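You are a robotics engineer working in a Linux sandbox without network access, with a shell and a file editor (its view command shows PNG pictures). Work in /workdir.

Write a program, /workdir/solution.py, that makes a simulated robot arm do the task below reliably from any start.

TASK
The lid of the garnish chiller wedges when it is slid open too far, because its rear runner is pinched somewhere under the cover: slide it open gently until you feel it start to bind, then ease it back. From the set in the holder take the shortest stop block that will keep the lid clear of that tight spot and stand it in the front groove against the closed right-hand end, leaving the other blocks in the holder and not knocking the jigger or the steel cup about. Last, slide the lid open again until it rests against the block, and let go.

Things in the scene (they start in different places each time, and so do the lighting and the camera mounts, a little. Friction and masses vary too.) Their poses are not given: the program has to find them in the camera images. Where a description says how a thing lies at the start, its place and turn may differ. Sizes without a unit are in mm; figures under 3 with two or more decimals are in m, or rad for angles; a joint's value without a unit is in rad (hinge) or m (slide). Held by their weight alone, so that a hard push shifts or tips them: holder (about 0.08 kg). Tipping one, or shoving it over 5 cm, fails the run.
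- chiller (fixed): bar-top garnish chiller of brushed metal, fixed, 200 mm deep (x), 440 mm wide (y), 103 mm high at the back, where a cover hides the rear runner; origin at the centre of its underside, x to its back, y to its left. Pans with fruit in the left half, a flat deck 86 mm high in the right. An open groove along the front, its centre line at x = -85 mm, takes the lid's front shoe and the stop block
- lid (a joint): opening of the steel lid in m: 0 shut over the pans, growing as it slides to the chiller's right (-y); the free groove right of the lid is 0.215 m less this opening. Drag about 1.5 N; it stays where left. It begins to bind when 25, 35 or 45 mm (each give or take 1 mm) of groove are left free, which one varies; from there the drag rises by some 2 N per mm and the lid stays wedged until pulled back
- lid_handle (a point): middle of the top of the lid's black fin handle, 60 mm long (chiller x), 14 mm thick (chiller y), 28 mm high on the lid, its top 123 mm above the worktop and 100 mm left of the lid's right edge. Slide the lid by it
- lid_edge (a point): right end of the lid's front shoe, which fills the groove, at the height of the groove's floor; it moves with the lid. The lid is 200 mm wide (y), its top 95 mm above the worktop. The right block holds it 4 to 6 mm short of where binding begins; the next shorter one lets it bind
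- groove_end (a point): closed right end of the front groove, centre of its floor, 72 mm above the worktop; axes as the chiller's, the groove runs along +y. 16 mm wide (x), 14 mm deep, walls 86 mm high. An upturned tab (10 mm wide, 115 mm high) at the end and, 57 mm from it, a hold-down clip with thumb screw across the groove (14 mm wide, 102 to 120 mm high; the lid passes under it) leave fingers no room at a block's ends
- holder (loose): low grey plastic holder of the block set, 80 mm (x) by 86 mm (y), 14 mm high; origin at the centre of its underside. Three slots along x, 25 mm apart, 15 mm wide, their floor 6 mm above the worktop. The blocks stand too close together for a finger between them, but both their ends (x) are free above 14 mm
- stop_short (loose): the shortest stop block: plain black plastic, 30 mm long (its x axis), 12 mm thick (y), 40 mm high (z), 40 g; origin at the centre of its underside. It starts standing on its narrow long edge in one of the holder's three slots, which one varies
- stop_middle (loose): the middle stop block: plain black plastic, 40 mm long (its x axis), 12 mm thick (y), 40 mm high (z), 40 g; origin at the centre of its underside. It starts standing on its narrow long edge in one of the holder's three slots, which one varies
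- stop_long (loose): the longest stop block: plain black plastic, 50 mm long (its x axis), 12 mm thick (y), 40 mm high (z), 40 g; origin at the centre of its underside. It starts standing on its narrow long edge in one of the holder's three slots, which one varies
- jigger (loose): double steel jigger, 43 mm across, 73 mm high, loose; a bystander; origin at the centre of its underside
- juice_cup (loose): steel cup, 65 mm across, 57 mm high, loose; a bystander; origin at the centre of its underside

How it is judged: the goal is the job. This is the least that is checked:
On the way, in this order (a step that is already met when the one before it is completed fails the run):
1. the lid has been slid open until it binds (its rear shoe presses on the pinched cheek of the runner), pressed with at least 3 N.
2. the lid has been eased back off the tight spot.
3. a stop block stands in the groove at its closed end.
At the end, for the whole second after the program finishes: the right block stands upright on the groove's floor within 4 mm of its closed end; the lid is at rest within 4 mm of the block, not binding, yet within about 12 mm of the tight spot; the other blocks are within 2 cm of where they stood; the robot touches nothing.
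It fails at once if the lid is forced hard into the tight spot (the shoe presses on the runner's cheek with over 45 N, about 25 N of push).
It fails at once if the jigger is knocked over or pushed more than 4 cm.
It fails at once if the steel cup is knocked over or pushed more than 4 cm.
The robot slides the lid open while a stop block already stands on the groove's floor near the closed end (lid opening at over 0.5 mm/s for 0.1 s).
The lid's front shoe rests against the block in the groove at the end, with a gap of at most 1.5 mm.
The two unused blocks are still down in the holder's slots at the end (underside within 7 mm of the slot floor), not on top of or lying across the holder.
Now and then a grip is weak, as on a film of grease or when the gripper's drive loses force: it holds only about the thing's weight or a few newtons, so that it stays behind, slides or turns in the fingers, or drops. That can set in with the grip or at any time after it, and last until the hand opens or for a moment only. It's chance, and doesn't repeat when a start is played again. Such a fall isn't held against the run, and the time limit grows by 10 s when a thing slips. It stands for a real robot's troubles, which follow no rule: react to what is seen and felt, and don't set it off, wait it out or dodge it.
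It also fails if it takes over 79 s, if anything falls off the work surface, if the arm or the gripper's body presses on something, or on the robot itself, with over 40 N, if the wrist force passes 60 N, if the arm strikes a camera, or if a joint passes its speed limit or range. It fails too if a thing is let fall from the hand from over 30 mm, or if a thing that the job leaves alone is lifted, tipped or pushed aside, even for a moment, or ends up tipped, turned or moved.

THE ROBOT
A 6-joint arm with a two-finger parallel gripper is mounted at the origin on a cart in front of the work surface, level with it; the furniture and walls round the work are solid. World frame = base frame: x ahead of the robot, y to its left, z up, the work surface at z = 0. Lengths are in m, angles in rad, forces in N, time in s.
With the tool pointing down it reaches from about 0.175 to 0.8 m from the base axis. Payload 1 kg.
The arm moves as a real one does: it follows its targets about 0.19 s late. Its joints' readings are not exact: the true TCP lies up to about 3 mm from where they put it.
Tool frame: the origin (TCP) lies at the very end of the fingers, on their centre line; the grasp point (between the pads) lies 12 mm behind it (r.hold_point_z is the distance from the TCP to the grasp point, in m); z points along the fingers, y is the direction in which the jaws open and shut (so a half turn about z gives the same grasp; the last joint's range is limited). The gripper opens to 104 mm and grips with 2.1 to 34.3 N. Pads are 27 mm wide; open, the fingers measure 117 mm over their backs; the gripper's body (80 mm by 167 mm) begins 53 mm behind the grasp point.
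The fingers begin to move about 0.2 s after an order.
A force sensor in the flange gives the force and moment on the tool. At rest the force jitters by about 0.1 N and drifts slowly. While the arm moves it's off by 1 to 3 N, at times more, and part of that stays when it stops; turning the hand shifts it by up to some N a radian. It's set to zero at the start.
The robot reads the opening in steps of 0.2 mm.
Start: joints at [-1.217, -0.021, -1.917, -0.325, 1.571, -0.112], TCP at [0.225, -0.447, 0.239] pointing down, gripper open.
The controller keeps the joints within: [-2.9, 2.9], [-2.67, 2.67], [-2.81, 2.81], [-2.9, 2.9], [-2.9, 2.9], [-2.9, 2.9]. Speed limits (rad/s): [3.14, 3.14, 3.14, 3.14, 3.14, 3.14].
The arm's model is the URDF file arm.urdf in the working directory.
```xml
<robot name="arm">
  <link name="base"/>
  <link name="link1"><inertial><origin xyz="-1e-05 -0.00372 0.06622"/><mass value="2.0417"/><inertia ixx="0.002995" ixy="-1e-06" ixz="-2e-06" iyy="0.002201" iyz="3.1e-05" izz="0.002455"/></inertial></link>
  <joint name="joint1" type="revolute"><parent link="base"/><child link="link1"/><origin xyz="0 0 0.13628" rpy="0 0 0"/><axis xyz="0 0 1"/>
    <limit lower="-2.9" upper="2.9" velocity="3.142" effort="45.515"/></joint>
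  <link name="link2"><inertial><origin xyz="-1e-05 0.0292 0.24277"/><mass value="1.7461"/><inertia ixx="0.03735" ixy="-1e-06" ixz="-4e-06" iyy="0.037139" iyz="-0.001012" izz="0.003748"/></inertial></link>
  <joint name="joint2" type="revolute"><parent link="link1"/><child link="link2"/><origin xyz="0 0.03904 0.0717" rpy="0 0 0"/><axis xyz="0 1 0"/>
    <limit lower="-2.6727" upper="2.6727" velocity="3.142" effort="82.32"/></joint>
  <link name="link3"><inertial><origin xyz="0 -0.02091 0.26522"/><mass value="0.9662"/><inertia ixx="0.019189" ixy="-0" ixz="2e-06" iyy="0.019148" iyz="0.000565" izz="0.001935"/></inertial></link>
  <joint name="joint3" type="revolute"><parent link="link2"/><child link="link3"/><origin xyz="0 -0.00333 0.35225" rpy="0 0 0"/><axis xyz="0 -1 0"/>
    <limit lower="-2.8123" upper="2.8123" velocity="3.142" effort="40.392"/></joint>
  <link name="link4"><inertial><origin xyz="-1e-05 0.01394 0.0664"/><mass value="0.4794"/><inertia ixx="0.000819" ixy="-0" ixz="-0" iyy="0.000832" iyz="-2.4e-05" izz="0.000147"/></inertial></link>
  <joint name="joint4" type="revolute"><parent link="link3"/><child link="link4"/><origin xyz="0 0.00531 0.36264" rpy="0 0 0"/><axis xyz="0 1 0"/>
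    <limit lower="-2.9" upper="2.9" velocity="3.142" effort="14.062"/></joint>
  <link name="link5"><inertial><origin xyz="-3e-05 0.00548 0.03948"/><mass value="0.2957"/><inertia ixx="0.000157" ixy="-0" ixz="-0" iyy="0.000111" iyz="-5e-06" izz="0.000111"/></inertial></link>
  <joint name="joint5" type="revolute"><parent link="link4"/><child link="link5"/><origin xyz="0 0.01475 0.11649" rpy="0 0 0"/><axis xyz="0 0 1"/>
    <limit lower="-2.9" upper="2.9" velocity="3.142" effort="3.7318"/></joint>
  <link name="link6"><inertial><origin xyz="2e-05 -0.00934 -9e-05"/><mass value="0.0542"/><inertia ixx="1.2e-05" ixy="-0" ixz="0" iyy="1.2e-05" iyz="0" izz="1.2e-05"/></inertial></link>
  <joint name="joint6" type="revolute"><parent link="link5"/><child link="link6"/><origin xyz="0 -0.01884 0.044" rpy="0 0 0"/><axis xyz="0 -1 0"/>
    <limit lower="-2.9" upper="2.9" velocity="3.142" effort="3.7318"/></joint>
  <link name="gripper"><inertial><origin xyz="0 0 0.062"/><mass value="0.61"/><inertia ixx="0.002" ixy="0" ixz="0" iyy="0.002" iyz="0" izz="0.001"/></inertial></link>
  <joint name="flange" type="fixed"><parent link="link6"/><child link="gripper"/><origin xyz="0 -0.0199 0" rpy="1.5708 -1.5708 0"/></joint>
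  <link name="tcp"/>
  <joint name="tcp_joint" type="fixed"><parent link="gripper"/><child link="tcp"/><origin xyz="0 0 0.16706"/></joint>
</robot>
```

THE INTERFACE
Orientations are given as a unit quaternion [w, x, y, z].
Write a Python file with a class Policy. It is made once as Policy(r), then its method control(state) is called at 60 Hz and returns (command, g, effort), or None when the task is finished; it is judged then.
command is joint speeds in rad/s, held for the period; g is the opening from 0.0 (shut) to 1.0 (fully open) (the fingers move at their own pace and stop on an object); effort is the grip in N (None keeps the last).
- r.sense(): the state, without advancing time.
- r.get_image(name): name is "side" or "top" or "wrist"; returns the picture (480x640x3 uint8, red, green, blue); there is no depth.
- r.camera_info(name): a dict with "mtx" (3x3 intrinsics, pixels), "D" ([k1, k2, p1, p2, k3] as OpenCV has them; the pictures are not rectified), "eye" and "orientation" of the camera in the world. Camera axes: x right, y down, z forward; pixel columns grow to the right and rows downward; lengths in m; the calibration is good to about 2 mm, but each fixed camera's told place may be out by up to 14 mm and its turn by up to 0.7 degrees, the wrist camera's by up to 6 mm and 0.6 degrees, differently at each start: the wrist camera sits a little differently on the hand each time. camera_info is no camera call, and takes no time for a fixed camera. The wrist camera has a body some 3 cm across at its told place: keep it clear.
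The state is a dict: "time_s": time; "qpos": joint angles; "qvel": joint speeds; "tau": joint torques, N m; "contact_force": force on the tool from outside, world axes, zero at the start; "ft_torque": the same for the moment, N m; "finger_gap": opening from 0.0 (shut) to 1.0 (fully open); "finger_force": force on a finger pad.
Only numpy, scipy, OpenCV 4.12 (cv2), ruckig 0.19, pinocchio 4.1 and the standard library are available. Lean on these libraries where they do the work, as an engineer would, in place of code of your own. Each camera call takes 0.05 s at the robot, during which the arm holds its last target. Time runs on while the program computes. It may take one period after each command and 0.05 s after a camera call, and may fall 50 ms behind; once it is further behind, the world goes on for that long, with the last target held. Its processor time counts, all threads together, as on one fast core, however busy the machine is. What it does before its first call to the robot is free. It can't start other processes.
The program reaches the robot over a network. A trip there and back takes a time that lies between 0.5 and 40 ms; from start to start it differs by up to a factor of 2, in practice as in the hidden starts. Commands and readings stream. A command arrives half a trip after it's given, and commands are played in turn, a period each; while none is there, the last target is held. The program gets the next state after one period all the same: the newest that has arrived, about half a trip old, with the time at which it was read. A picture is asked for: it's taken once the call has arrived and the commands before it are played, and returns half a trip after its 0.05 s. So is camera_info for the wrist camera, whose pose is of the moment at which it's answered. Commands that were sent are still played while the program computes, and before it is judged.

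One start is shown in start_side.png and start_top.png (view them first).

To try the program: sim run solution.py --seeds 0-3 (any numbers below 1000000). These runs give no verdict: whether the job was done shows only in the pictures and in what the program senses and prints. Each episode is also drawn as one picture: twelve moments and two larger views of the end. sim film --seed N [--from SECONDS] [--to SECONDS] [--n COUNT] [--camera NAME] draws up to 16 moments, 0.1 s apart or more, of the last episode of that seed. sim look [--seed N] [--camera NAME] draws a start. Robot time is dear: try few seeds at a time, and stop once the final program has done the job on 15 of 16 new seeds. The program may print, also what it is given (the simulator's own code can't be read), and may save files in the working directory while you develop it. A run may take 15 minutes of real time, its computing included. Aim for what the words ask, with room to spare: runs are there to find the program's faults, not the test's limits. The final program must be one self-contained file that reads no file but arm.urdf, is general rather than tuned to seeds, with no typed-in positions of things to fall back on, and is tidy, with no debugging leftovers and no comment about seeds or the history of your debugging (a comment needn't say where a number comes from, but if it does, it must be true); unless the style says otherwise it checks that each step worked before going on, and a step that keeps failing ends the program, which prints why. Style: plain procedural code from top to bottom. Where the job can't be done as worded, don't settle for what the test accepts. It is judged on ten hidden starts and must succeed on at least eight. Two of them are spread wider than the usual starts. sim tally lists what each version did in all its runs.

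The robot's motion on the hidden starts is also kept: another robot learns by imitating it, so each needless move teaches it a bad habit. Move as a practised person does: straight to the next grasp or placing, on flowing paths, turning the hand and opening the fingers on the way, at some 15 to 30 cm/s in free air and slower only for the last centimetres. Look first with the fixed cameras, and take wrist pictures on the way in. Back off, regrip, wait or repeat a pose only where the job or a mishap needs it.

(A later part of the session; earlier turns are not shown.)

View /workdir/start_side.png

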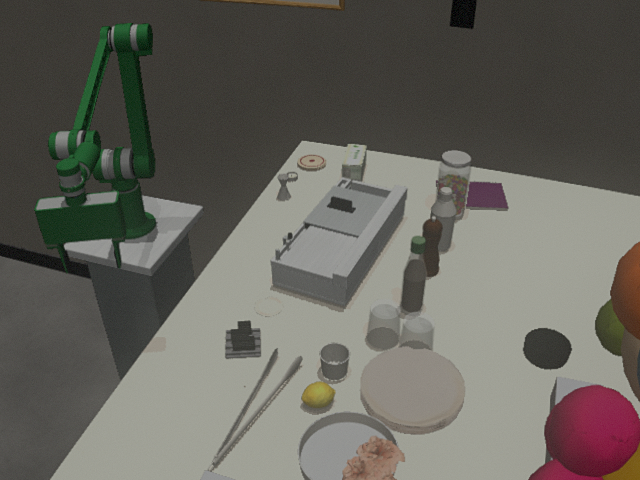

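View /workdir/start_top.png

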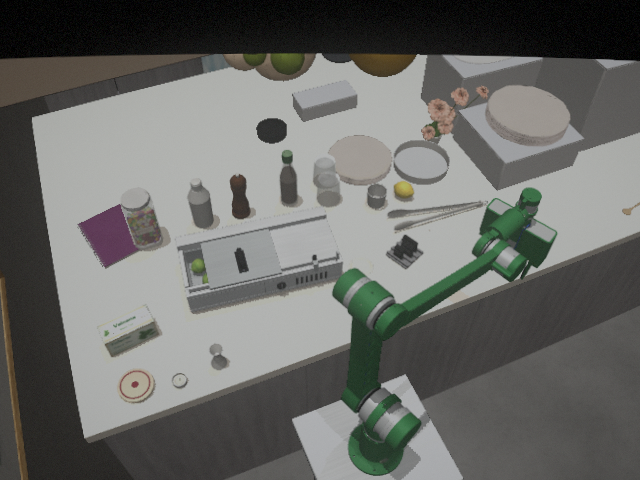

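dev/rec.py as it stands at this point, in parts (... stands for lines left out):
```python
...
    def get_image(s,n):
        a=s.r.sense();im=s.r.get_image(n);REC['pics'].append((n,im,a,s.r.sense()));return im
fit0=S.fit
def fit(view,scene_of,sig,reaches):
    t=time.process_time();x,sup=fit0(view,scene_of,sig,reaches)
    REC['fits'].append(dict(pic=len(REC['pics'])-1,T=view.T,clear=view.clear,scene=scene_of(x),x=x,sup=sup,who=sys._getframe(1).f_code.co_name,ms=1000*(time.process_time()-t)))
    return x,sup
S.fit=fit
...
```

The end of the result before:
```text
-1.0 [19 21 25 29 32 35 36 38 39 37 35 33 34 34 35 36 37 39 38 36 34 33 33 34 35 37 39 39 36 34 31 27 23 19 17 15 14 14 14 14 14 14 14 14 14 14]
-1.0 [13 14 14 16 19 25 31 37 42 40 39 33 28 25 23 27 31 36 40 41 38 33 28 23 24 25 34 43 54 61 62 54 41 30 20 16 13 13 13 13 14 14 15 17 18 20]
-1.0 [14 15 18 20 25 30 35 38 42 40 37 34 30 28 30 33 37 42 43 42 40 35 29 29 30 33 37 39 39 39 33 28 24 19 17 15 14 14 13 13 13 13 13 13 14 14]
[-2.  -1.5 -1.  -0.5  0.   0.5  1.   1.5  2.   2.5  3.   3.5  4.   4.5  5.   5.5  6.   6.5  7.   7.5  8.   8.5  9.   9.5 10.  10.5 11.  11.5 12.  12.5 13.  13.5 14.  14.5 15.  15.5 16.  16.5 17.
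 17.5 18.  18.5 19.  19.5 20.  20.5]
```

```bash
cd /workdir; cp solution.py dev/v1.py; python3 - <<'E'
s=open('solution.py').read()

# ---- constants
a=s.index("# Handling.");b=s.index("class Mishap")
s=s[:a]+'''# Handling.
FULL_GAP = 104 * MM
GRIP_DEPTH = 19 * MM        # how far the fingertips reach down past a thing's top
FINGER_HALF_WIDTH = 14.5 * MM
HANDLE_OPENING = 44 * MM
SWIVEL_OPENING = 74 * MM    # wide enough to turn the hand round a standing block
HANDLE_GRIP = 10.0
BLOCK_GRIP = 15.0
ABOVE_ALL = 140 * MM        # the empty fingers clear the chiller at this height
EASED_FREE = 78 * MM        # the lid is drawn back this far, which frees the deck for the block
REGRIP_X = -25 * MM         # where on the deck the block is stood for the change of grip
DOWN = np.array([0.0, 0.0, -1.0])
TRIES = 4


'''+s[b:]
s=s.replace("HANDLE_TOP = 123 * MM\n","HANDLE_TOP = 123 * MM\nLID_TOP = 95 * MM\n")

# ---- models
s=s.replace('''CHILLER = box_shape(''','''def hand_points():
    """Points in the tool frame on a finger (from its pad's face outward), and on the rest."""
    finger = [(x, y * (7 + 0.17 * z), -z) for x in np.linspace(-1, 1, 5) * FINGER_HALF_WIDTH / MM
              for y in (0, 0.5, 1) for z in (0, 4, 8, 13, 19, 26, 34, 43, 53)]
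    body = [(x, y, z) for x in np.linspace(-43, 43, 11) for y in np.linspace(-87, 87, 21)
            for z in np.linspace(-62, -132, 6) if abs(x) == 43 or abs(y) == 87 or z == -62]
    camera = list(itertools.product((50, 70, 92), (-35, -13, 9), (-125, -147, -169)))
    return np.array(finger) * MM, np.array(body + camera) * MM


CHILLER = box_shape(''')
s=s.replace("PADS = pads_shape()\n","PADS = pads_shape()\nFINGER_POINTS, BODY_POINTS = hand_points()\n")
s=s.replace('''# ---------------------------------------------------------------- pictures
''','''def groove_frame(chiller, x, y, floor):
    """Frame of a block standing parallel to the groove; y counts from the groove's end."""
    return chiller @ frame(x, GROOVE_END + y, floor + BLOCK_HIGH / 2, QUARTER)


def scenery(bot):
    """Everything modelled but the chosen block."""
    return chiller_scene(bot.chiller, bot.free) + [(HOLDER, bot.holder)] + bot.spare_blocks


def surface_height(bot, point):
    """Height of whatever is modelled at that place, or of the worktop."""
    height = 0.0
    for shape, T in scenery(bot):
        p = local(T, point)[:2]
        over = ((p > shape.low[:, :2]) & (p < shape.high[:, :2])).all(1)
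        height = np.max(T[2, 3] + shape.high[over, 2], initial=height)
    return height


def off_chiller(bot, point):
    """Horizontal distance from the chiller's outline."""
    return np.linalg.norm(np.maximum(np.abs(local(bot.chiller, point)[:2]) - CHILLER.high[0, :2], 0))


def block_size(bot):
    return np.array([bot.length, BLOCK_THICK, BLOCK_HIGH])


def half_height(bot, block):
    return np.abs(block[2, :3]) @ block_size(bot) / 2


def upright(block):
    return abs(block[2, 2]) > 0.96


def in_holder(bot, block):
    return upright(block) and (np.abs(local(bot.holder, block[:3, 3])) < 35 * MM).all()


def on_chiller(bot, block):
    return off_chiller(bot, block[:3, 3]) == 0 and block[2, 3] > GROOVE_FLOOR


# ---------------------------------------------------------------- pictures
''')
s=s.replace("for y, z in ((-1, 1.5), (8, 1.5), (-1, -60), (20, -60))])","for y, z in ((-1, 1.5), (8, 1.5), (-1, -60), (17, -60))])")
s=s.replace("[(x, y, -58) for x in (-15, 16) for y in (0, 70)]","[(x, y, -58) for x in (-15, 12) for y in (0, 70)]")
s=s.replace('''        outline = cv2.convexHull(project(view, apply(tool, corners)).astype(np.int32))
        cv2.fillConvexPoly(view.clear, outline, 0)
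    return view
''','''        mask_out(view, apply(tool, corners))
    return view


def mask_out(view, corners):
    if local(view.T, corners)[:, 2].min() > 0.02:
        cv2.fillConvexPoly(view.clear, cv2.convexHull(project(view, corners).astype(np.int32)), 0)
''')
s=s.replace("    view.tool = tool\n","")

# ---- fields
a=s.index("def edge_field");b=s.index("def spread")
s=s[:a]+'''def edge_field(view, blur):
    """Per pixel, the way to the brighter side and the doubled angle of any edge, blurred."""
    halve = blur >= 2       # a coarse field is quicker made at half the size
    image, clear = (cv2.pyrDown(view.image), view.clear[::2, ::2]) if halve else (view.image, view.clear)
    image = np.log(image + 10)
    gx = cv2.Sobel(image, cv2.CV_32F, 1, 0, scale=1 / 8)
    gy = cv2.Sobel(image, cv2.CV_32F, 0, 1, scale=1 / 8)
    mean = np.full((1, 3), 1 / 3, np.float32)
    x, y, xx, yy, xy = (cv2.transform(a, mean) for a in (gx, gy, gx * gx, gy * gy, gx * gy))
    strong, faint = clear / np.sqrt(xx + yy + 0.15 ** 2), clear / (xx + yy + 0.03 ** 2)
    field = cv2.merge([x * strong, y * strong, (xx - yy) * faint, 2 * xy * faint])
    field = cv2.GaussianBlur(field, (0, 0), blur / 3 if halve else blur)
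    return cv2.pyrUp(field) if halve else field


'''+s[b:]
s=s.replace('''    good = (strength > 0) & (np.abs(offset - J @ move) < 1.5)
''','''    pixels_per_mm = MM * view.lens.focal / np.linalg.norm(scene[0][1][:3, 3] - view.T[:3, 3])
    good = (strength > 0) & (np.abs(offset - J @ move) < max(1.5, 0.8 * pixels_per_mm))
''')

a=s.index("def search_holder");s=s[:a]
s+='''def holder_score(view, field, holders):
    scores = match(view, field, HOLDER, holders, 3)
    for slot in SLOTS:
        scores += match(view, field, BLOCKS[LENGTHS[1]], holders @ slot_frame(np.eye(4), slot), 5)
    return scores


def search_holder(bot, view):
    """Find the holder in a wrist picture, allowing for the side camera's errors."""
    field = edge_field(view, 3)
    for reach, step, turn, turn_step in ((30 * MM, 5 * MM, 0, DEG), (16 * MM, 4 * MM, 12 * DEG, 4 * DEG)):
        holders = spread(bot.holder, steps(reach, step), steps(reach, step), steps(turn, turn_step))
        bot.holder = holders[holder_score(view, field, holders).argmax()]


def fit_holder(bot, view):
    """Refine the holder's frame and tell its three blocks apart; returns the chosen one's frame."""
    field = edge_field(view, 2)
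    offsets = steps(8 * MM, MM)
    scores = {}
    for slot, length in itertools.product(SLOTS, LENGTHS):
        frames = spread(slot_frame(bot.holder, slot), offsets, steps(2 * MM, 2 * MM))
        scores[slot, length] = match(view, field, BLOCKS[length], frames).reshape(3, -1).max(0)
    slots = max(itertools.permutations(SLOTS),
                key=lambda order: sum(scores[pair].max() for pair in zip(order, LENGTHS)))
    shifts = [offsets[scores[pair].argmax()] for pair in zip(slots, LENGTHS)]

    def scene_of(x):
        holder = bot.holder @ frame(*x[:4])
        return [(HOLDER, holder)] + [(BLOCKS[length], slot_frame(holder, slot + x[7 + n], shift + x[4 + n]))
                                     for n, (length, slot, shift) in enumerate(zip(LENGTHS, slots, shifts))]

    x, support = fit(view, scene_of, [3 * MM, 3 * MM, 2 * MM, 3 * DEG] + [3 * MM] * 3 + [0.3 * MM] * 3,
                     (7, 5, 3, 3))
    if support[0] < 0.25 or support[1:].min() < 0.6:
        return None
    (_, bot.holder), *bot.spare_blocks = scene_of(x)
    return bot.spare_blocks.pop(LENGTHS.index(bot.length))[1]


def fit_block(bot, view, block, lean=0.5 * DEG):
    """Refine the chosen block's frame; returns it and the share of its outline that is seen."""
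    others = scenery(bot)

    def moved(x):
        return frame(*(block[:3, 3] + x[:3]), *x[3:]) @ frame(*-block[:3, 3]) @ block

    x, support = fit(view, lambda x: [(BLOCKS[bot.length], moved(x))],
                     (4 * MM, 4 * MM, 1.5 * MM + 0.02 * lean, 5 * DEG, lean, lean), (12, 8, 5, 4, 4), others)
    return moved(x), support[0]


def search_block(bot, view):
    """Look all over a wrist picture for the chosen block, however it lies; None if it isn't there."""
    for shape, T in scenery(bot):
        if shape.dark:
            for low, high in zip(shape.low - 2 * MM, shape.high + 2 * MM):
                mask_out(view, apply(T, list(itertools.product(*zip(low, high)))))
    field = edge_field(view, 2.5)
    near = steps(9 * MM, 3 * MM)
    attitudes = [frame(roll=roll * DEG) for roll in (0, 45, 90, 135)] + [frame(pitch=QUARTER)]
    guesses = []
    for spot in dark_spots(view, 35 * MM * view.lens.focal / view.T[2, 3], 6):
        for attitude, level in itertools.product(attitudes, (0, SLOT_FLOOR, GROOVE_FLOOR, DECK, LID_TOP)):
            centre = back_project(view, spot, level + half_height(bot, attitude))
            if any(abs(surface_height(bot, centre + (dx, 0, 0)) - level) < 5 * MM for dx in near[::3]):
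                frames = spread(frame(*centre), near, near, np.arange(0, 180, 10) * DEG) @ attitude
                scores = match(view, field, BLOCKS[bot.length], frames, 2)
                guesses.append((scores.max(), frames[scores.argmax()]))
    guesses.sort(key=lambda guess: -guess[0])
    fits = [fit_block(bot, view, guess, lean) for _, guess in guesses[:5] for lean in (0.5 * DEG, 10 * DEG)]
    for enough in (0.9, 0.8, 0.7):
        for block, support in fits:
            if support > enough:
                return ribs_up(bot, view, block)
    return None


def ribs_up(bot, view, block):
    """Of the frames with the same outline, the one whose z points to the ribbed half of the face."""
    if upright(block):
        return block if block[2, 2] > 0 else block @ frame(pitch=np.pi)

    def brightness(T):
        face = np.sign(local(T, view.T[:3, 3])[1]) * BLOCK_THICK / 2
        ribs = [(x, face, z) for x in steps(12 * MM, 2 * MM) for z in np.arange(1, 14) * MM]
        return view.image[pixel_index(*project(view, apply(T, ribs)).T)].mean()

    turns = range(0, 360, 90 if bot.length == BLOCK_HIGH else 180)
    return max((block @ frame(pitch=turn * DEG) for turn in turns), key=brightness)


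# ---------------------------------------------------------------- choosing a grip

def block_pose(block, yaw):
    """The hand's pose for holding an upright block from above."""
    return np.array([*(block[:3, 3] + (0, 0, BLOCK_HIGH / 2 - GRIP_DEPTH)), yaw, 0.0])


def clearance(bot, pose, opening):
    """The hand's least distance from the worktop and from the scenery, taken as solid downward."""
    finger = FINGER_POINTS + (0, opening / 2, 0)
    points = apply(tool_frame(pose), np.vstack([finger, finger * (1, -1, 1), BODY_POINTS]))
    least = points[:, 2].min()
    points = points[points[:, 2] < ABOVE_ALL]
    for shape, T in scenery(bot):
        p = local(T, points)[:, None]
        beside = np.maximum(shape.low - p, p - shape.high)[..., :2].max(2)
        least = np.min(np.maximum(beside, p[..., 2] - shape.high[:, 2]), initial=least)
    return least


def reachable(bot, pose):
    q = bot.q
    for share in (0.2, 0.4, 0.6, 0.8, 1.0, 1.0):
        q = inverse(tool_frame(planned_pose(bot) * (1 - share) + pose * share), q)
    return (np.abs(q) < ARM.upperPositionLimit - 0.15).all() and \\
        np.linalg.norm(forward(q)[:3, 3] - pose[:3]) < MM


def jaws_pose(point, jaws, tilt):
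    """The pose at a point with the jaws along a roughly level direction."""
    yaw = nearest_turn(np.arctan2(jaws[0], -jaws[1]), np.arctan2(point[1], point[0]), 2 * np.pi)
    return np.array([*point, yaw, tilt])


def hold_pose(bot, block, jaws, tilt):
    """The pose that holds the block between jaws given in its own frame."""
    half = half_height(bot, block)
    lift = max(half - GRIP_DEPTH, 2 * MM + FINGER_HALF_WIDTH * abs(np.sin(tilt)) - half)
    return jaws_pose(block[:3, 3] + (0, 0, lift), block[:3, :3] @ jaws, tilt)


def plan_transfer(bot, block):
    """Choose a grip that takes the block to the deck: upright if one move can, else laid flat.

    The hand leans far only over the chiller, where the surroundings are known.
    """
    standing = groove_frame(bot.chiller, REGRIP_X, CLIP_GAP / 2, DECK)
    lying = standing @ frame(z=(BLOCK_THICK - BLOCK_HIGH) / 2)
    goals = [(0.5 * (n % 2), standing @ frame(yaw=n * QUARTER)) for n in range(4)]
    goals += [(6 + (n + 1) % 2, lying @ frame(yaw=n * QUARTER, roll=roll))
              for n in range(4) for roll in (-QUARTER, QUARTER)]
    tilts = steps(45 * DEG, 15 * DEG)
    steep = 0.2 if on_chiller(bot, block) else 6.0
    usual = heading(bot.chiller) - QUARTER / 2
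    plans = []
    for jaws, tilt in itertools.product(np.vstack([np.eye(3), -np.eye(3)]), tilts):
        if abs(block[2, :3] @ jaws) > 0.5:
            continue
        take = hold_pose(bot, block, jaws, tilt)
        in_block = np.linalg.solve(block, tool_frame(take))
        for rank, goal in goals:
            tool = goal @ in_block
            put = jaws_pose(tool[:3, 3], goal[:3, :3] @ jaws, 0.0)
            put[4] = np.arctan2(-tool[:2, 2] @ (np.cos(put[3]), np.sin(put[3])), -tool[2, 2])
            if abs(goal[2, :3] @ jaws) < 0.1 and abs(put[4]) < 55 * DEG:
                cost = (rank + steep * abs(tilt) + abs(put[4]) + 0.3 * (jaws[0] == 0)
                        + 0.3 * abs(take[3] - usual + QUARTER / 2) + 0.3 * abs(put[3] - usual))
                width = np.abs(jaws) @ block_size(bot)
                plans += [Record(cost=cost + tight, jaws=jaws, tilt=tilt, take=take, put=put, goal=goal,
                                 width=width, opening=width + spare)
                          for tight, spare in ((0, 24 * MM), (0.5, 10 * MM))]
    plans.sort(key=lambda plan: plan.cost)
    for needed in (MM, -4 * MM):
        for plan in plans:
            if all(clearance(bot, pose, plan.opening) > needed and reachable(bot, pose)
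                   for pose in (plan.take, plan.put)):
                return plan
    raise Mishap("there is no room to grip the block")


# ---------------------------------------------------------------- moving

def start_motion(bot):
    """Start the planned path at the controller's target, off which the resting arm sags a little."""
    reading = bot.robot.sense()["qpos"]
    bot.q = np.where(np.abs(reading - START_JOINTS) < 0.01, START_JOINTS, reading)
    tool = forward(bot.q)
    bot.planner, bot.plan, bot.planned = Ruckig(5, DT), InputParameter(5), OutputParameter(5)
    bot.plan.current_position = bot.plan.target_position = [*tool[:3, 3], heading(tool), 0.0]
    bot.plan.max_velocity = [0.23, 0.25, 0.22, 2.0, 1.2]
    bot.plan.max_acceleration = [0.9, 0.9, 1.0, 7.0, 3.0]
    bot.plan.max_jerk = [10.0, 10.0, 12.0, 60.0, 20.0]
    bot.plan.per_dof_synchronization = [Synchronization.No if axis == 2 else Synchronization.Phase
                                        for axis in range(5)]


def planned_pose(bot):
    """Where the path has got to; the arm follows about 0.2 s behind."""
    return np.array(bot.plan.current_position)


def tcp(bot):
    return forward(bot.state["qpos"])[:3, 3]


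def gap(bot):
    return bot.state["finger_gap"] * FULL_GAP


def force(bot, samples=3):
    return np.mean(list(bot.forces)[-samples:], axis=0)


def aim(bot, pose):
    bot.plan.control_interface = ControlInterface.Position
    bot.plan.target_position = list(pose)
    bot.plan.target_velocity = [0.0] * 5


def step(bot):
    """One control period along the planned path, watching the grip."""
    bot.planner.update(bot.plan, bot.planned)
    bot.planned.pass_to_input(bot.plan)
    q = inverse(tool_frame(planned_pose(bot)), bot.q)
    q = np.clip(q, ARM.lowerPositionLimit + 0.03, ARM.upperPositionLimit - 0.03)
    speeds = (q - bot.q) / DT
    speeds /= max(1.0, np.abs(speeds).max() / 2.6)
    bot.q = bot.q + speeds * DT
    yield speeds, bot.opening / FULL_GAP, bot.effort
    bot.forces.append(bot.state["contact_force"])
    if bot.held and abs(gap(bot) - bot.held) > 5 * MM:
        raise Mishap("the fingers lost their hold")


def until(bot, done, what, seconds=6.0):
    deadline = bot.state["time_s"] + seconds
    while not done():
        if bot.state["time_s"] > deadline:
            raise Mishap("gave up waiting for " + what)
        yield from step(bot)


def distance(bot, pose):
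    """How far the fingers still are from a pose; a turn counts as the arc of a 50 mm radius."""
    error = pin.log6(pin.SE3(np.linalg.solve(forward(bot.state["qpos"]), tool_frame(pose))))
    return np.linalg.norm(error.linear) + 50 * MM * np.linalg.norm(error.angular)


def arrived(bot, pose, within):
    """Whether the arm is that near the pose, or has come to rest a little short, as it does under load."""
    resting = np.abs(bot.state["qvel"]).max() < 0.02 and np.allclose(planned_pose(bot), pose)
    return distance(bot, pose) < (max(within, 12 * MM) if resting else within)


def move(bot, pose, within):
    aim(bot, pose)
    yield from until(bot, lambda: arrived(bot, pose, within), "the arm to arrive")


def send(bot, pose, within=0.5 * MM):
    """Like move, but returns when the path, not yet the arm, is there."""
    aim(bot, pose)
    yield from until(bot, lambda: np.abs(planned_pose(bot) - pose).max() < within, "the path to end")


def rise(bot, clear, top):
    """Head straight up for top; returns, still rising, on passing clear."""
    pose = planned_pose(bot)
    pose[2] = max(top, pose[2])
    aim(bot, pose)
    yield from until(bot, lambda: planned_pose(bot)[2] >= clear, "the arm to rise")


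def swoop(bot, pose, hover, top, done):
    """Fly to pose until done(), at height top while far off, and below hover only right over it."""
    def steer():
        error = planned_pose(bot) - pose
        away = np.hypot(*error[:2]) + 40 * MM * np.hypot(*error[3:])
        aim(bot, [*pose[:2], pose[2] if away < 4 * MM else min(top, hover + 1.1 * away), *pose[3:]])
        return done()

    yield from until(bot, steer, "the arm to arrive", 8.0)


def push(bot, direction, ahead, beyond, firmness, speed, creep):
    """Move straight, slowing to a creep by the distance ahead, until the resistance rises.

    The force sensor drifts, so the rise is taken against what it read a few mm earlier.
    Returns the pose at which it had risen by firmness, or None if not within beyond.
    """
    origin = planned_pose(bot)
    trail = [(-np.inf, -force(bot, 6) @ direction)]
    bot.plan.control_interface = ControlInterface.Velocity
    while True:
        sent = (planned_pose(bot) - origin)[:3] @ direction
        left = ahead - sent - 0.05 * np.linalg.norm(bot.plan.current_velocity[:3])
        bot.plan.target_velocity = [*(np.clip(creep + 5 * left, creep, speed) * direction), 0.0, 0.0]
        yield from step(bot)
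        reached, resistance = (tcp(bot) - origin[:3]) @ direction, -force(bot) @ direction
        trail.append((reached, resistance))
        extra = resistance - np.median([then for place, then in trail if place < reached - 3.5 * MM][-15:])
        felt = extra > (firmness if reached > ahead - 8 * MM else firmness + 5)
        if felt or reached > ahead + beyond or sent > ahead + beyond + 20 * MM:
            pose = np.array([*(origin[:3] + reached * direction), *origin[3:]])
            aim(bot, pose)
            return pose if felt else None


def grip(bot, width, effort):
    """Close the fingers and check that they stop on something of that width."""
    bot.opening, bot.effort = 0.0, effort
    start = gap(bot)
    gaps = deque([start], maxlen=4)

    def stopped():
        gaps.append(gap(bot))
        return gaps[-1] < start - 2 * MM and np.ptp(gaps) < 0.3 * MM

    yield from until(bot, stopped, "the fingers to close", 3.0)
    if abs(gap(bot) - width) > 2.5 * MM:
        raise Mishap(f"the fingers closed to {gap(bot) / MM:.1f} mm, not {width / MM:.0f} mm")
    bot.held = width


def release(bot, opening):
    loose = min(opening - 2 * MM, gap(bot) + 3 * MM)
    bot.held, bot.opening = None, opening
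    yield from until(bot, lambda: gap(bot) > loose, "the fingers to open", 3.0)


def halt(bot):
    """Stop, and take the load off whatever the hand is pressing on."""
    pose = planned_pose(bot)
    if np.linalg.norm(tcp(bot) - pose[:3]) < 20 * MM:
        pose[:3] = tcp(bot)
    aim(bot, pose)
    held, bot.held = bot.held, None
    yield from until(bot, lambda: np.abs(bot.plan.current_velocity).max() < 0.02, "the arm to stop")
    return held


# ---------------------------------------------------------------- the lid

def handle_pose(bot, free):
    point = apply(lid_frame(bot.chiller, free), (HANDLE_X, 0, HANDLE_TOP - GRIP_DEPTH))
    return np.array([*point, heading(bot.chiller), 0.0])


def free_at(bot, point):
    """The free groove when the middle of the handle is at that point."""
    return local(bot.chiller, point)[1] - HANDLE_TO_EDGE - GROOVE_END


def sight_chiller(bot):
    """Fly in over the deck toward the handle, and find the chiller with the wrist camera."""
    bot.opening = HANDLE_OPENING
    pose = handle_pose(bot, bot.free)
    pose[2] = 0.22
    for away in (0.13, 0.08, 0.04):
        yield from swoop(bot, pose, 0.22, 0.235, lambda: np.hypot(*(tcp(bot) - pose[:3])[:2]) < away)
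        if search_chiller(bot, wrist_view(bot)):
            return
    raise Mishap("the wrist camera does not find the chiller")


def take_handle(bot):
    bot.opening = HANDLE_OPENING
    top = max(ABOVE_ALL + 15 * MM, planned_pose(bot)[2])
    pose = handle_pose(bot, bot.free)
    yield from swoop(bot, pose, ABOVE_ALL - 5 * MM, top, lambda: arrived(bot, pose, 50 * MM))
    fit_chiller(bot, wrist_view(bot), 2 * MM, 0.2 * DEG, bot.lid_doubt, (7, 5, 3), needs=(HANDLE,))
    pose = handle_pose(bot, bot.free)
    yield from swoop(bot, pose, ABOVE_ALL - 5 * MM, top, lambda: arrived(bot, pose, 10 * MM))
    yield from grip(bot, HANDLE_THICK, HANDLE_GRIP)


def slide_open(bot, expected, beyond, firmness):
    """Slide the held lid open, gently from the expected free groove on, until it resists."""
    ahead = free_at(bot, planned_pose(bot)[:3]) - expected
    pose = yield from push(bot, -bot.chiller[:3, 1], ahead, beyond, firmness, 0.15, 0.02)
    if pose is None:
        raise Mishap("nothing stopped the lid")
    bot.free = free_at(bot, pose[:3]) + (gap(bot) - HANDLE_THICK) / 2
    return pose


def feel_for_bind(bot):
    """Open the lid until it binds, ease it back, and choose the block."""
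    firmness = 4.0
    first, last = max(LENGTHS) - BIND_MARGIN, min(LENGTHS) - BIND_MARGIN
    yield from slide_open(bot, first + 2 * MM, first - last + 10 * MM, firmness)
    onset = bot.free + firmness / BIND_RATE
    length = min(LENGTHS, key=lambda length: abs(length - BIND_MARGIN - onset))
    yield from move(bot, handle_pose(bot, EASED_FREE), 14 * MM)
    if abs(length - BIND_MARGIN - onset) > 3.5 * MM:
        raise Mishap(f"the lid resisted with {onset / MM:.1f} mm of groove free, which fits no block")
    print(f"the lid binds with {onset / MM:.1f} mm of groove free: taking the {length / MM:.0f} mm block")
    bot.length = length


def rest_lid_on_block(bot):
    pose = yield from slide_open(bot, bot.length + 3 * MM, 6 * MM, 3.0)
    yield from send(bot, pose, 4 * MM)
    if abs(bot.free - bot.length) > 3 * MM:
        raise Mishap(f"the lid stopped with {bot.free / MM:.1f} mm of groove free, not on the block")
    print(f"the lid rests on the block with {bot.free / MM:.1f} mm of groove free")


def let_go_of_handle(bot):
    bot.held, bot.opening = None, HANDLE_OPENING
    while gap(bot) < HANDLE_THICK + MM and bot.state["finger_force"] > 0:
        bot.free = free_at(bot, tcp(bot))
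        yield from step(bot)
    yield from rise(bot, HANDLE_TOP + 4 * MM, ABOVE_ALL + 20 * MM)


def work_lid(bot, action):
    """Take the handle, do the action with it, and let go; again if that goes wrong."""
    for _ in range(TRIES):
        try:
            yield from take_handle(bot)
            yield from action(bot)
            yield from let_go_of_handle(bot)
            return
        except Mishap as why:
            print("trying the lid again:", why)
            if (yield from halt(bot)):
                bot.free = free_at(bot, tcp(bot)) + (gap(bot) - HANDLE_THICK) / 2
            yield from release(bot, max(HANDLE_OPENING, min(gap(bot) + 20 * MM, FULL_GAP)))
            yield from rise(bot, 0.19, 0.2)
            yield from move(bot, np.array(bot.plan.target_position), 5 * MM)
            search_chiller(bot, wrist_view(bot))
    raise Mishap("the lid could not be worked")


# ---------------------------------------------------------------- the block

def sight_holder(bot):
    """Fly toward the holder, and find the chosen block in it with the wrist camera."""
    bot.opening = bot.length + 24 * MM
    yaw = nearest_turn(heading(bot.holder) - QUARTER, heading(bot.chiller) - QUARTER)
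    pose = np.array([*bot.holder[:2, 3], ABOVE_ALL, yaw, 0.0])
    rough = bot.holder
    for within in (110 * MM, 60 * MM, 10 * MM):
        yield from swoop(bot, pose, ABOVE_ALL, ABOVE_ALL + 20 * MM, lambda: arrived(bot, pose, within))
        view = wrist_view(bot)
        search_holder(bot, view)
        yield from step(bot)
        block = fit_holder(bot, view)
        if block is not None:
            return block
        bot.holder = rough
    raise Mishap("the wrist camera does not find the blocks in the holder")


def find_block(bot):
    """After a mishap, look for the block from above: first where it was lost, then round about."""
    here = planned_pose(bot)
    yield from release(bot, max(gap(bot), bot.length + 24 * MM))
    yield from rise(bot, ABOVE_ALL, ABOVE_ALL + 20 * MM)
    deck = groove_frame(bot.chiller, GROOVE_X, 0, DECK)[:2, 3]
    across = heading(bot.chiller) - QUARTER
    for place, height, yaw in ((here[:2], ABOVE_ALL + 20 * MM, here[3]), (here[:2], 0.27, across),
                               (deck - 0.07 * bot.chiller[:2, 1], 0.30, across),
                               (deck - 0.10 * bot.chiller[:2, 0], 0.30, across + QUARTER),
                               (bot.holder[:2, 3], 0.32, across + QUARTER / 2)):
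        yield from move(bot, np.array([*place, height, yaw, 0.0]), 3 * MM)
        view = wrist_view(bot)
        block = fit_holder(bot, view)
        if block is None:
            block = search_block(bot, view)
        if block is not None:
            return block
    raise Mishap("the block is nowhere to be seen")


def look_again(bot, block):
    """The block's frame from a close picture."""
    view = wrist_view(bot)
    seen = fit_holder(bot, view) if in_holder(bot, block) else None
    if seen is None:
        level = np.abs(block[2, :3]).max() > np.cos(3 * DEG)
        seen, support = fit_block(bot, view, block, (0.5 if level else 5) * DEG)
        if support < 0.55:
            raise Mishap("the block is not where it should be")
        if on_chiller(bot, seen):
            fit_chiller(bot, view, 1.5 * MM, 0.2 * DEG, 2 * MM, (6, 4, 3), (), [(BLOCKS[bot.length], seen)])
    return seen


def pick(bot, block, plan):
    """Come down on the block, looking on the way, and grip it as planned."""
    bot.opening = plan.opening
    pose = plan.take
    hover = max(pose[2] + 40 * MM, ABOVE_ALL + 40 * MM - 1.5 * off_chiller(bot, pose[:3]) - 40 * MM)
    top = max(hover + 20 * MM, planned_pose(bot)[2])
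    yield from swoop(bot, pose, hover, top, lambda: arrived(bot, pose, 65 * MM))
    block = look_again(bot, block)
    pose = hold_pose(bot, block, plan.jaws, plan.tilt)
    pose[3] = nearest_turn(pose[3], plan.take[3])
    yield from swoop(bot, pose, hover, top, lambda: arrived(bot, pose, 4 * MM))
    yield from grip(bot, plan.width, BLOCK_GRIP)


def set_down(bot, pose):
    """Carry the held block to the deck, where the hand will have that pose, and let go on touching."""
    start = planned_pose(bot)
    room = off_chiller(bot, start[:3])
    top = pose[2] + (55 if np.hypot(*(start - pose)[:2]) > 30 * MM else 30) * MM
    yield from rise(bot, np.clip(top + 20 * MM - 0.7 * room, start[2] + 42 * MM, top - 15 * MM), top)
    over = pose + (0, 0, 15 * MM, 0, 0)
    yield from swoop(bot, over, over[2], top,
                     lambda: np.abs(np.delete(planned_pose(bot) - over, 2)).max() < 0.3 * MM)
    ahead = planned_pose(bot)[2] - pose[2] - 1.5 * MM
    touch = yield from push(bot, DOWN, ahead, 8 * MM, 1.5, 0.12, 0.008)
    if touch is None:
        raise Mishap("the block did not touch the deck")
    yield from release(bot, SWIVEL_OPENING)


def face_pose(bot, block):
    """The pose for holding an upright block by its faces, the hand turned as for the groove if it can be."""
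    return block_pose(block, nearest_turn(heading(block), heading(bot.chiller) - 1.2))


def take_by_faces(bot, block):
    """Turn the open hand round the standing block, check on it, and grip its faces."""
    pose = face_pose(bot, block)
    if np.hypot(*(planned_pose(bot) - pose)[:2]) < 12 * MM and planned_pose(bot)[2] < ABOVE_ALL:
        yield from move(bot, pose, 6 * MM)
    else:
        bot.opening = BLOCK_THICK + 24 * MM
        yield from swoop(bot, pose, ABOVE_ALL, planned_pose(bot)[2], lambda: arrived(bot, pose, 40 * MM))
    block = look_again(bot, block)
    yield from move(bot, face_pose(bot, block), 5 * MM)
    yield from grip(bot, BLOCK_THICK, BLOCK_GRIP)
    return block


def put_in_groove(bot, block):
    """Lower the block, held by its faces, between tab and clip, and slide it up to the closed end."""
    off_centre = local(block, tcp(bot)) - (0, 0, BLOCK_HIGH / 2 - GRIP_DEPTH)
    yaw = heading(bot.chiller) - QUARTER

    def holding(y, floor):
        return block_pose(groove_frame(bot.chiller, GROOVE_X, y, floor + off_centre[2]), yaw)

    if block[2, 3] > DECK + BLOCK_HIGH / 2 - 7 * MM:
        above = holding(CLIP_GAP / 2, DECK + 8 * MM)
        yield from rise(bot, above[2] - 5 * MM, above[2])
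        yield from move(bot, above, 2 * MM)
        drop = above[2] - holding(0, GROOVE_FLOOR)[2]
        touch = yield from push(bot, DOWN, drop - 4 * MM, 2 * MM, 2.0, 0.06, 0.015)
        if touch is not None and above[2] - touch[2] < drop - 9 * MM:
            raise Mishap("the block does not go into the groove")
        floor = GROOVE_FLOOR if touch is None else GROOVE_FLOOR + touch[2] - above[2] + drop
        yield from send(bot, holding(CLIP_GAP / 2, floor + 0.8 * MM), 0.2 * MM)
    ahead = (planned_pose(bot) - holding(bot.length / 2, 0))[:3] @ bot.chiller[:3, 1]
    touch = yield from push(bot, -bot.chiller[:3, 1], ahead - 2 * MM, 8 * MM, 2.0, 0.05, 0.015)
    if touch is None:
        raise Mishap("the block did not touch the groove's end")
    yield from send(bot, touch, 1.5 * MM)
    yield from release(bot, HANDLE_OPENING)


def check_block_in_groove(bot):
    """On the way up, see that the block was left standing at the groove's closed end."""
    yield from rise(bot, HANDLE_TOP, ABOVE_ALL + 15 * MM)
    wanted = groove_frame(bot.chiller, GROOVE_X, bot.length / 2, GROOVE_FLOOR)
    block, support = fit_block(bot, wrist_view(bot), wanted, 2 * DEG)
    if support < 0.5 or not upright(block) or np.linalg.norm((block - wanted)[:3, 3]) > 4 * MM:
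        raise Mishap("the block is not standing at the groove's end")


def fit_stop_block(bot, block):
    """Get the block from wherever it is into the groove.

    In the holder it can be gripped only by its ends, and in the groove only by its faces, so it is
    stood on the deck in between. A block that has fallen over is stood up there too.
    """
    mishaps = 0
    for _ in range(3 * TRIES):
        if block is None:
            block = yield from find_block(bot)
        try:
            if not (upright(block) and on_chiller(bot, block)
                    and clearance(bot, face_pose(bot, block), BLOCK_THICK + 24 * MM) > MM):
                plan = plan_transfer(bot, block)
                yield from pick(bot, block, plan)
                yield from set_down(bot, plan.put)
                block = plan.goal if upright(plan.goal) and abs(plan.put[4]) < 5 * DEG else None
                if block is None:
                    continue
            block = yield from take_by_faces(bot, block)
            yield from put_in_groove(bot, block)
            yield from check_block_in_groove(bot)
            return
        except Mishap as why:
            print("trying the block again:", why)
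            mishaps, block = mishaps + 1, None
            held = yield from halt(bot)
            if held and abs(gap(bot) - held) < 5 * MM:
                rest = groove_frame(bot.chiller, REGRIP_X, CLIP_GAP / 2, DECK)
                yield from set_down(bot, block_pose(rest, planned_pose(bot)[3]))
            if mishaps > TRIES:
                break
    raise Mishap("the block could not be fitted")


# ---------------------------------------------------------------- the job

def job(bot):
    try:
        calibrate_wrist_camera(bot)
        survey(bot)
        start_motion(bot)
        yield from sight_chiller(bot)
        yield from work_lid(bot, feel_for_bind)
        block = yield from sight_holder(bot)
        yield from fit_stop_block(bot, block)
        yield from work_lid(bot, rest_lid_on_block)
        yield from move(bot, np.array(bot.plan.target_position), 5 * MM)
        print("done")
    except Mishap as why:
        print("stopping:", why)


class Policy:
    def __init__(self, r):
        self.bot = Record(robot=r, opening=FULL_GAP, effort=BLOCK_GRIP, held=None, spare_blocks=[],
                          lid_doubt=0.3 * MM, forces=deque(maxlen=30))
        self.job = job(self.bot)

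    def control(self, state):
        self.bot.state = state
        return next(self.job, None)
'''
s=s.replace('''        scores = match(view, field, HOLDER, holders, 3)
        for slot in SLOTS:
            scores += match(view, field, BLOCKS[LENGTHS[1]], holders @ slot_frame(np.eye(4), slot), 4)
''','''        scores = holder_score(view, field, holders)
''')
s=s.replace("def visible_edges(view, scene):","def visible_edges(view, scene, others=()):").replace("for other, U in scene:","for other, U in [*scene, *others]:")
s=s.replace("def fit(view, scene_of, sigmas, reaches):","def fit(view, scene_of, sigmas, reaches, others=()):").replace("seen = visible_edges(view, scene)\n","seen = visible_edges(view, scene, others)\n")
s=s.replace("    Returns x and, per shape,","    The others are shapes that may hide parts of it. Returns x and, per shape,")
s=s.replace("bot.free + x[4]) + list(others)","bot.free + x[4])").replace("turn, lid_slack), reaches)","turn, lid_slack), reaches, others)")
open('solution.py','w').write(s)
r=open('dev/rec.py').read()
r=r.replace("def fit(view,scene_of,sig,reaches):","def fit(view,scene_of,sig,reaches,others=()):").replace("fit0(view,scene_of,sig,reaches)","fit0(view,scene_of,sig,reaches,others)").replace("clear=view.clear,","clear=view.clear.copy(),others=list(others),")
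open('dev/rec.py','w').write(r)
E
sim run dev/rec.py --seeds 1; python3 dev/an.py -1
```

View /workdir/dev/z.png

```text
seed 1: ran (23.69 s, 0.23 s of it while the program computed)
  peaks (forces smoothed over 0.04 s; joint_speed as a share of its limit): {'wrist_N': 15.64, 'joint_speed': 0.63}
  printed:
    the lid binds with 44.6 mm of groove free: taking the 50 mm block
    the lid rests on the block with 49.6 mm of groove free
    done
    rec r_999608
seed 1 drawn, picture: /workdir/pics/film_7_1.png
1 run
  0.00 sight_chiller/swoop [ 224.1 -444.5  235.1] [0. 0. 0.] gap 104.0
  2.54 work_lid/take_handle/swoop [510.6  12.  234.3] [2.1 6.6 0.4] gap 44.0
  3.64 work_lid/take_handle/grip [569.4 137.5 113.4] [ 3.   7.7 -0.8] gap 44.0
  4.06 work_lid/feel_for_bind/slide_open/push [571.1 135.1 104.7] [-0.3  8.5  3.1] gap 13.9
  5.91 work_lid/feel_for_bind/move [594.9   6.6 104.7] [-5.2 13.2  7.9] gap 14.1
  6.51 work_lid/let_go_of_handle [590.7  29.4 104.5] [-0.3  5.3  5.9] gap 14.1
  6.74 work_lid/let_go_of_handle/rise [588.8  38.2 104.1] [3.1 6.  1.5] gap 16.0
  7.01 sight_holder/swoop [585.9  43.4 105.1] [ 2.1  7.4 -0.8] gap 43.8
  8.38 sight_holder [ 535.9 -206.2  160.9] [0.3 0.8 2.5] gap 74.1
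  8.46 fit_stop_block/pick/swoop [ 531.4 -227.   160.9] [ 0.4  0.4 -0.4] gap 74.1
  9.62 fit_stop_block/pick/grip [ 520.5 -295.8   29.2] [-1.7 -1.1  1.2] gap 74.1
 10.01 fit_stop_block/set_down/rise [ 521.  -294.9   26.2] [-2.3 -0.9  1.2] gap 50.1
 10.44 fit_stop_block/set_down/swoop [ 519.6 -292.9   48. ] [-1.7 -1.   0.5] gap 50.1
 11.79 fit_stop_block/set_down/push [ 617.7 -104.7  140.6] [2.9 8.2 0.3] gap 50.1
 12.94 fit_stop_block/set_down/release [ 620.3 -104.2  106.2] [1.2 8.6 2.8] gap 50.1
 13.19 fit_stop_block/take_by_faces/move [ 620.2 -104.3  105.5] [2.  8.  0.6] gap 54.7
 14.53 fit_stop_block/take_by_faces/grip [ 618.6 -105.   104.3] [-1.5 -0.4  0.3] gap 74.1
 15.05 fit_stop_block/put_in_groove/rise [ 620.  -104.1  107. ] [-2.1 -0.7 -0.3] gap 12.0
 15.15 fit_stop_block/put_in_groove/move [ 620.1 -103.8  107. ] [-1.7 -1.2 -0.6] gap 12.0
 16.02 fit_stop_block/put_in_groove/push [ 562.8 -115.5  114.8] [-1.2 -1.   0.1] gap 12.0
 16.90 fit_stop_block/put_in_groove/send [ 561.6 -115.    94.2] [-1.2 -0.9  0.2] gap 12.0
 17.07 fit_stop_block/put_in_groove/push [ 562.1 -115.    92.9] [-2.8 -0.7  2.7] gap 12.0
 17.67 fit_stop_block/put_in_groove/send [ 562.7 -118.6   92.9] [-4.8  1.8  6. ] gap 12.0
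 17.85 fit_stop_block/put_in_groove/release [ 562.8 -118.6   92.8] [-8.6  6.9  8.6] gap 12.0
 18.10 fit_stop_block/check_block_in_groove/rise [ 562.4 -120.5   92.8] [-1.3 -1.4  0.6] gap 16.6
 18.40 work_lid/take_handle/swoop [ 560.2 -120.1   96.8] [-0.6 -1.2 -1.1] gap 44.0
 20.05 work_lid/take_handle/grip [588.9  37.4 112.9] [1.6 8.  0.2] gap 44.0
 20.47 work_lid/rest_lid_on_block/slide_open/push [589.2  37.4 104.5] [1.2 7.8 1.7] gap 13.9
 21.28 work_lid/rest_lid_on_block/send [593.6  13.9 104.5] [ 2.7 13.6  4.7] gap 14.1
 21.45 work_lid/let_go_of_handle [593.6  13.9 104.4] [-0.1 16.3  6.8] gap 14.1
 21.68 work_lid/let_go_of_handle/rise [593.2  12.8 104.1] [3.5 9.3 2.5] gap 16.0
 21.95 move [591.2  10.8 104.1] [ 2.6  7.8 -1.1] gap 43.8
slow ticks [(0.0, 514), (2.5, 52), (3.4, 27), (8.4, 33), (8.5, 42), (9.1, 48), (14.4, 29), (18.4, 20), (19.7, 25)]
0 calibrate_wrist_camera t 0.01 x [ 0.13 -0.15 -0.86 -3.5  -0.93 -1.54] sup [0.91] 8
1 fit_chiller t 0.07 x [-0.72  0.61  0.3  -9.4   0.73] sup [0.75 1.   0.99 0.98] 16
2 fit_chiller t 2.54 x [ 1.11 -0.91 -0.26  5.63  0.16] sup [0.91 1.   0.96 1.  ] 12
3 fit_chiller t 3.35 x [-0.07  0.17  0.08  0.84 -0.  ] sup [0.84 0.   0.96 0.94] 8
4 fit_holder t 8.38 x [  1.08  -1.29   0.6  -15.12  -0.43  -1.73  -1.1    0.17   0.07  -0.04] sup [0.86 0.98 0.95 0.73] 16
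5 fit_holder t 9.12 x [ 0.8   1.4  -1.81  8.75 -0.81 -0.33 -1.19  0.01 -0.11  0.09] sup [0.91 0.96 1.   1.  ] 12
6 fit_block t 14.44 x [ 0.52  1.1   0.34  4.19  0.41 -1.13] sup [1.] 8
7 fit_chiller t 14.44 x [ 0.47  0.72 -0.38  1.92 -0.37] sup [0.61 0.   1.   0.  ] 8
8 fit_block t 18.40 x [  0.78   0.1    1.38 -15.01 -20.04  11.  ] sup [0.98] 8
9 fit_chiller t 19.71 x [-0.37 -0.31  0.19 -0.49  0.02] sup [0.86 0.7  0.98 0.92] 8
```

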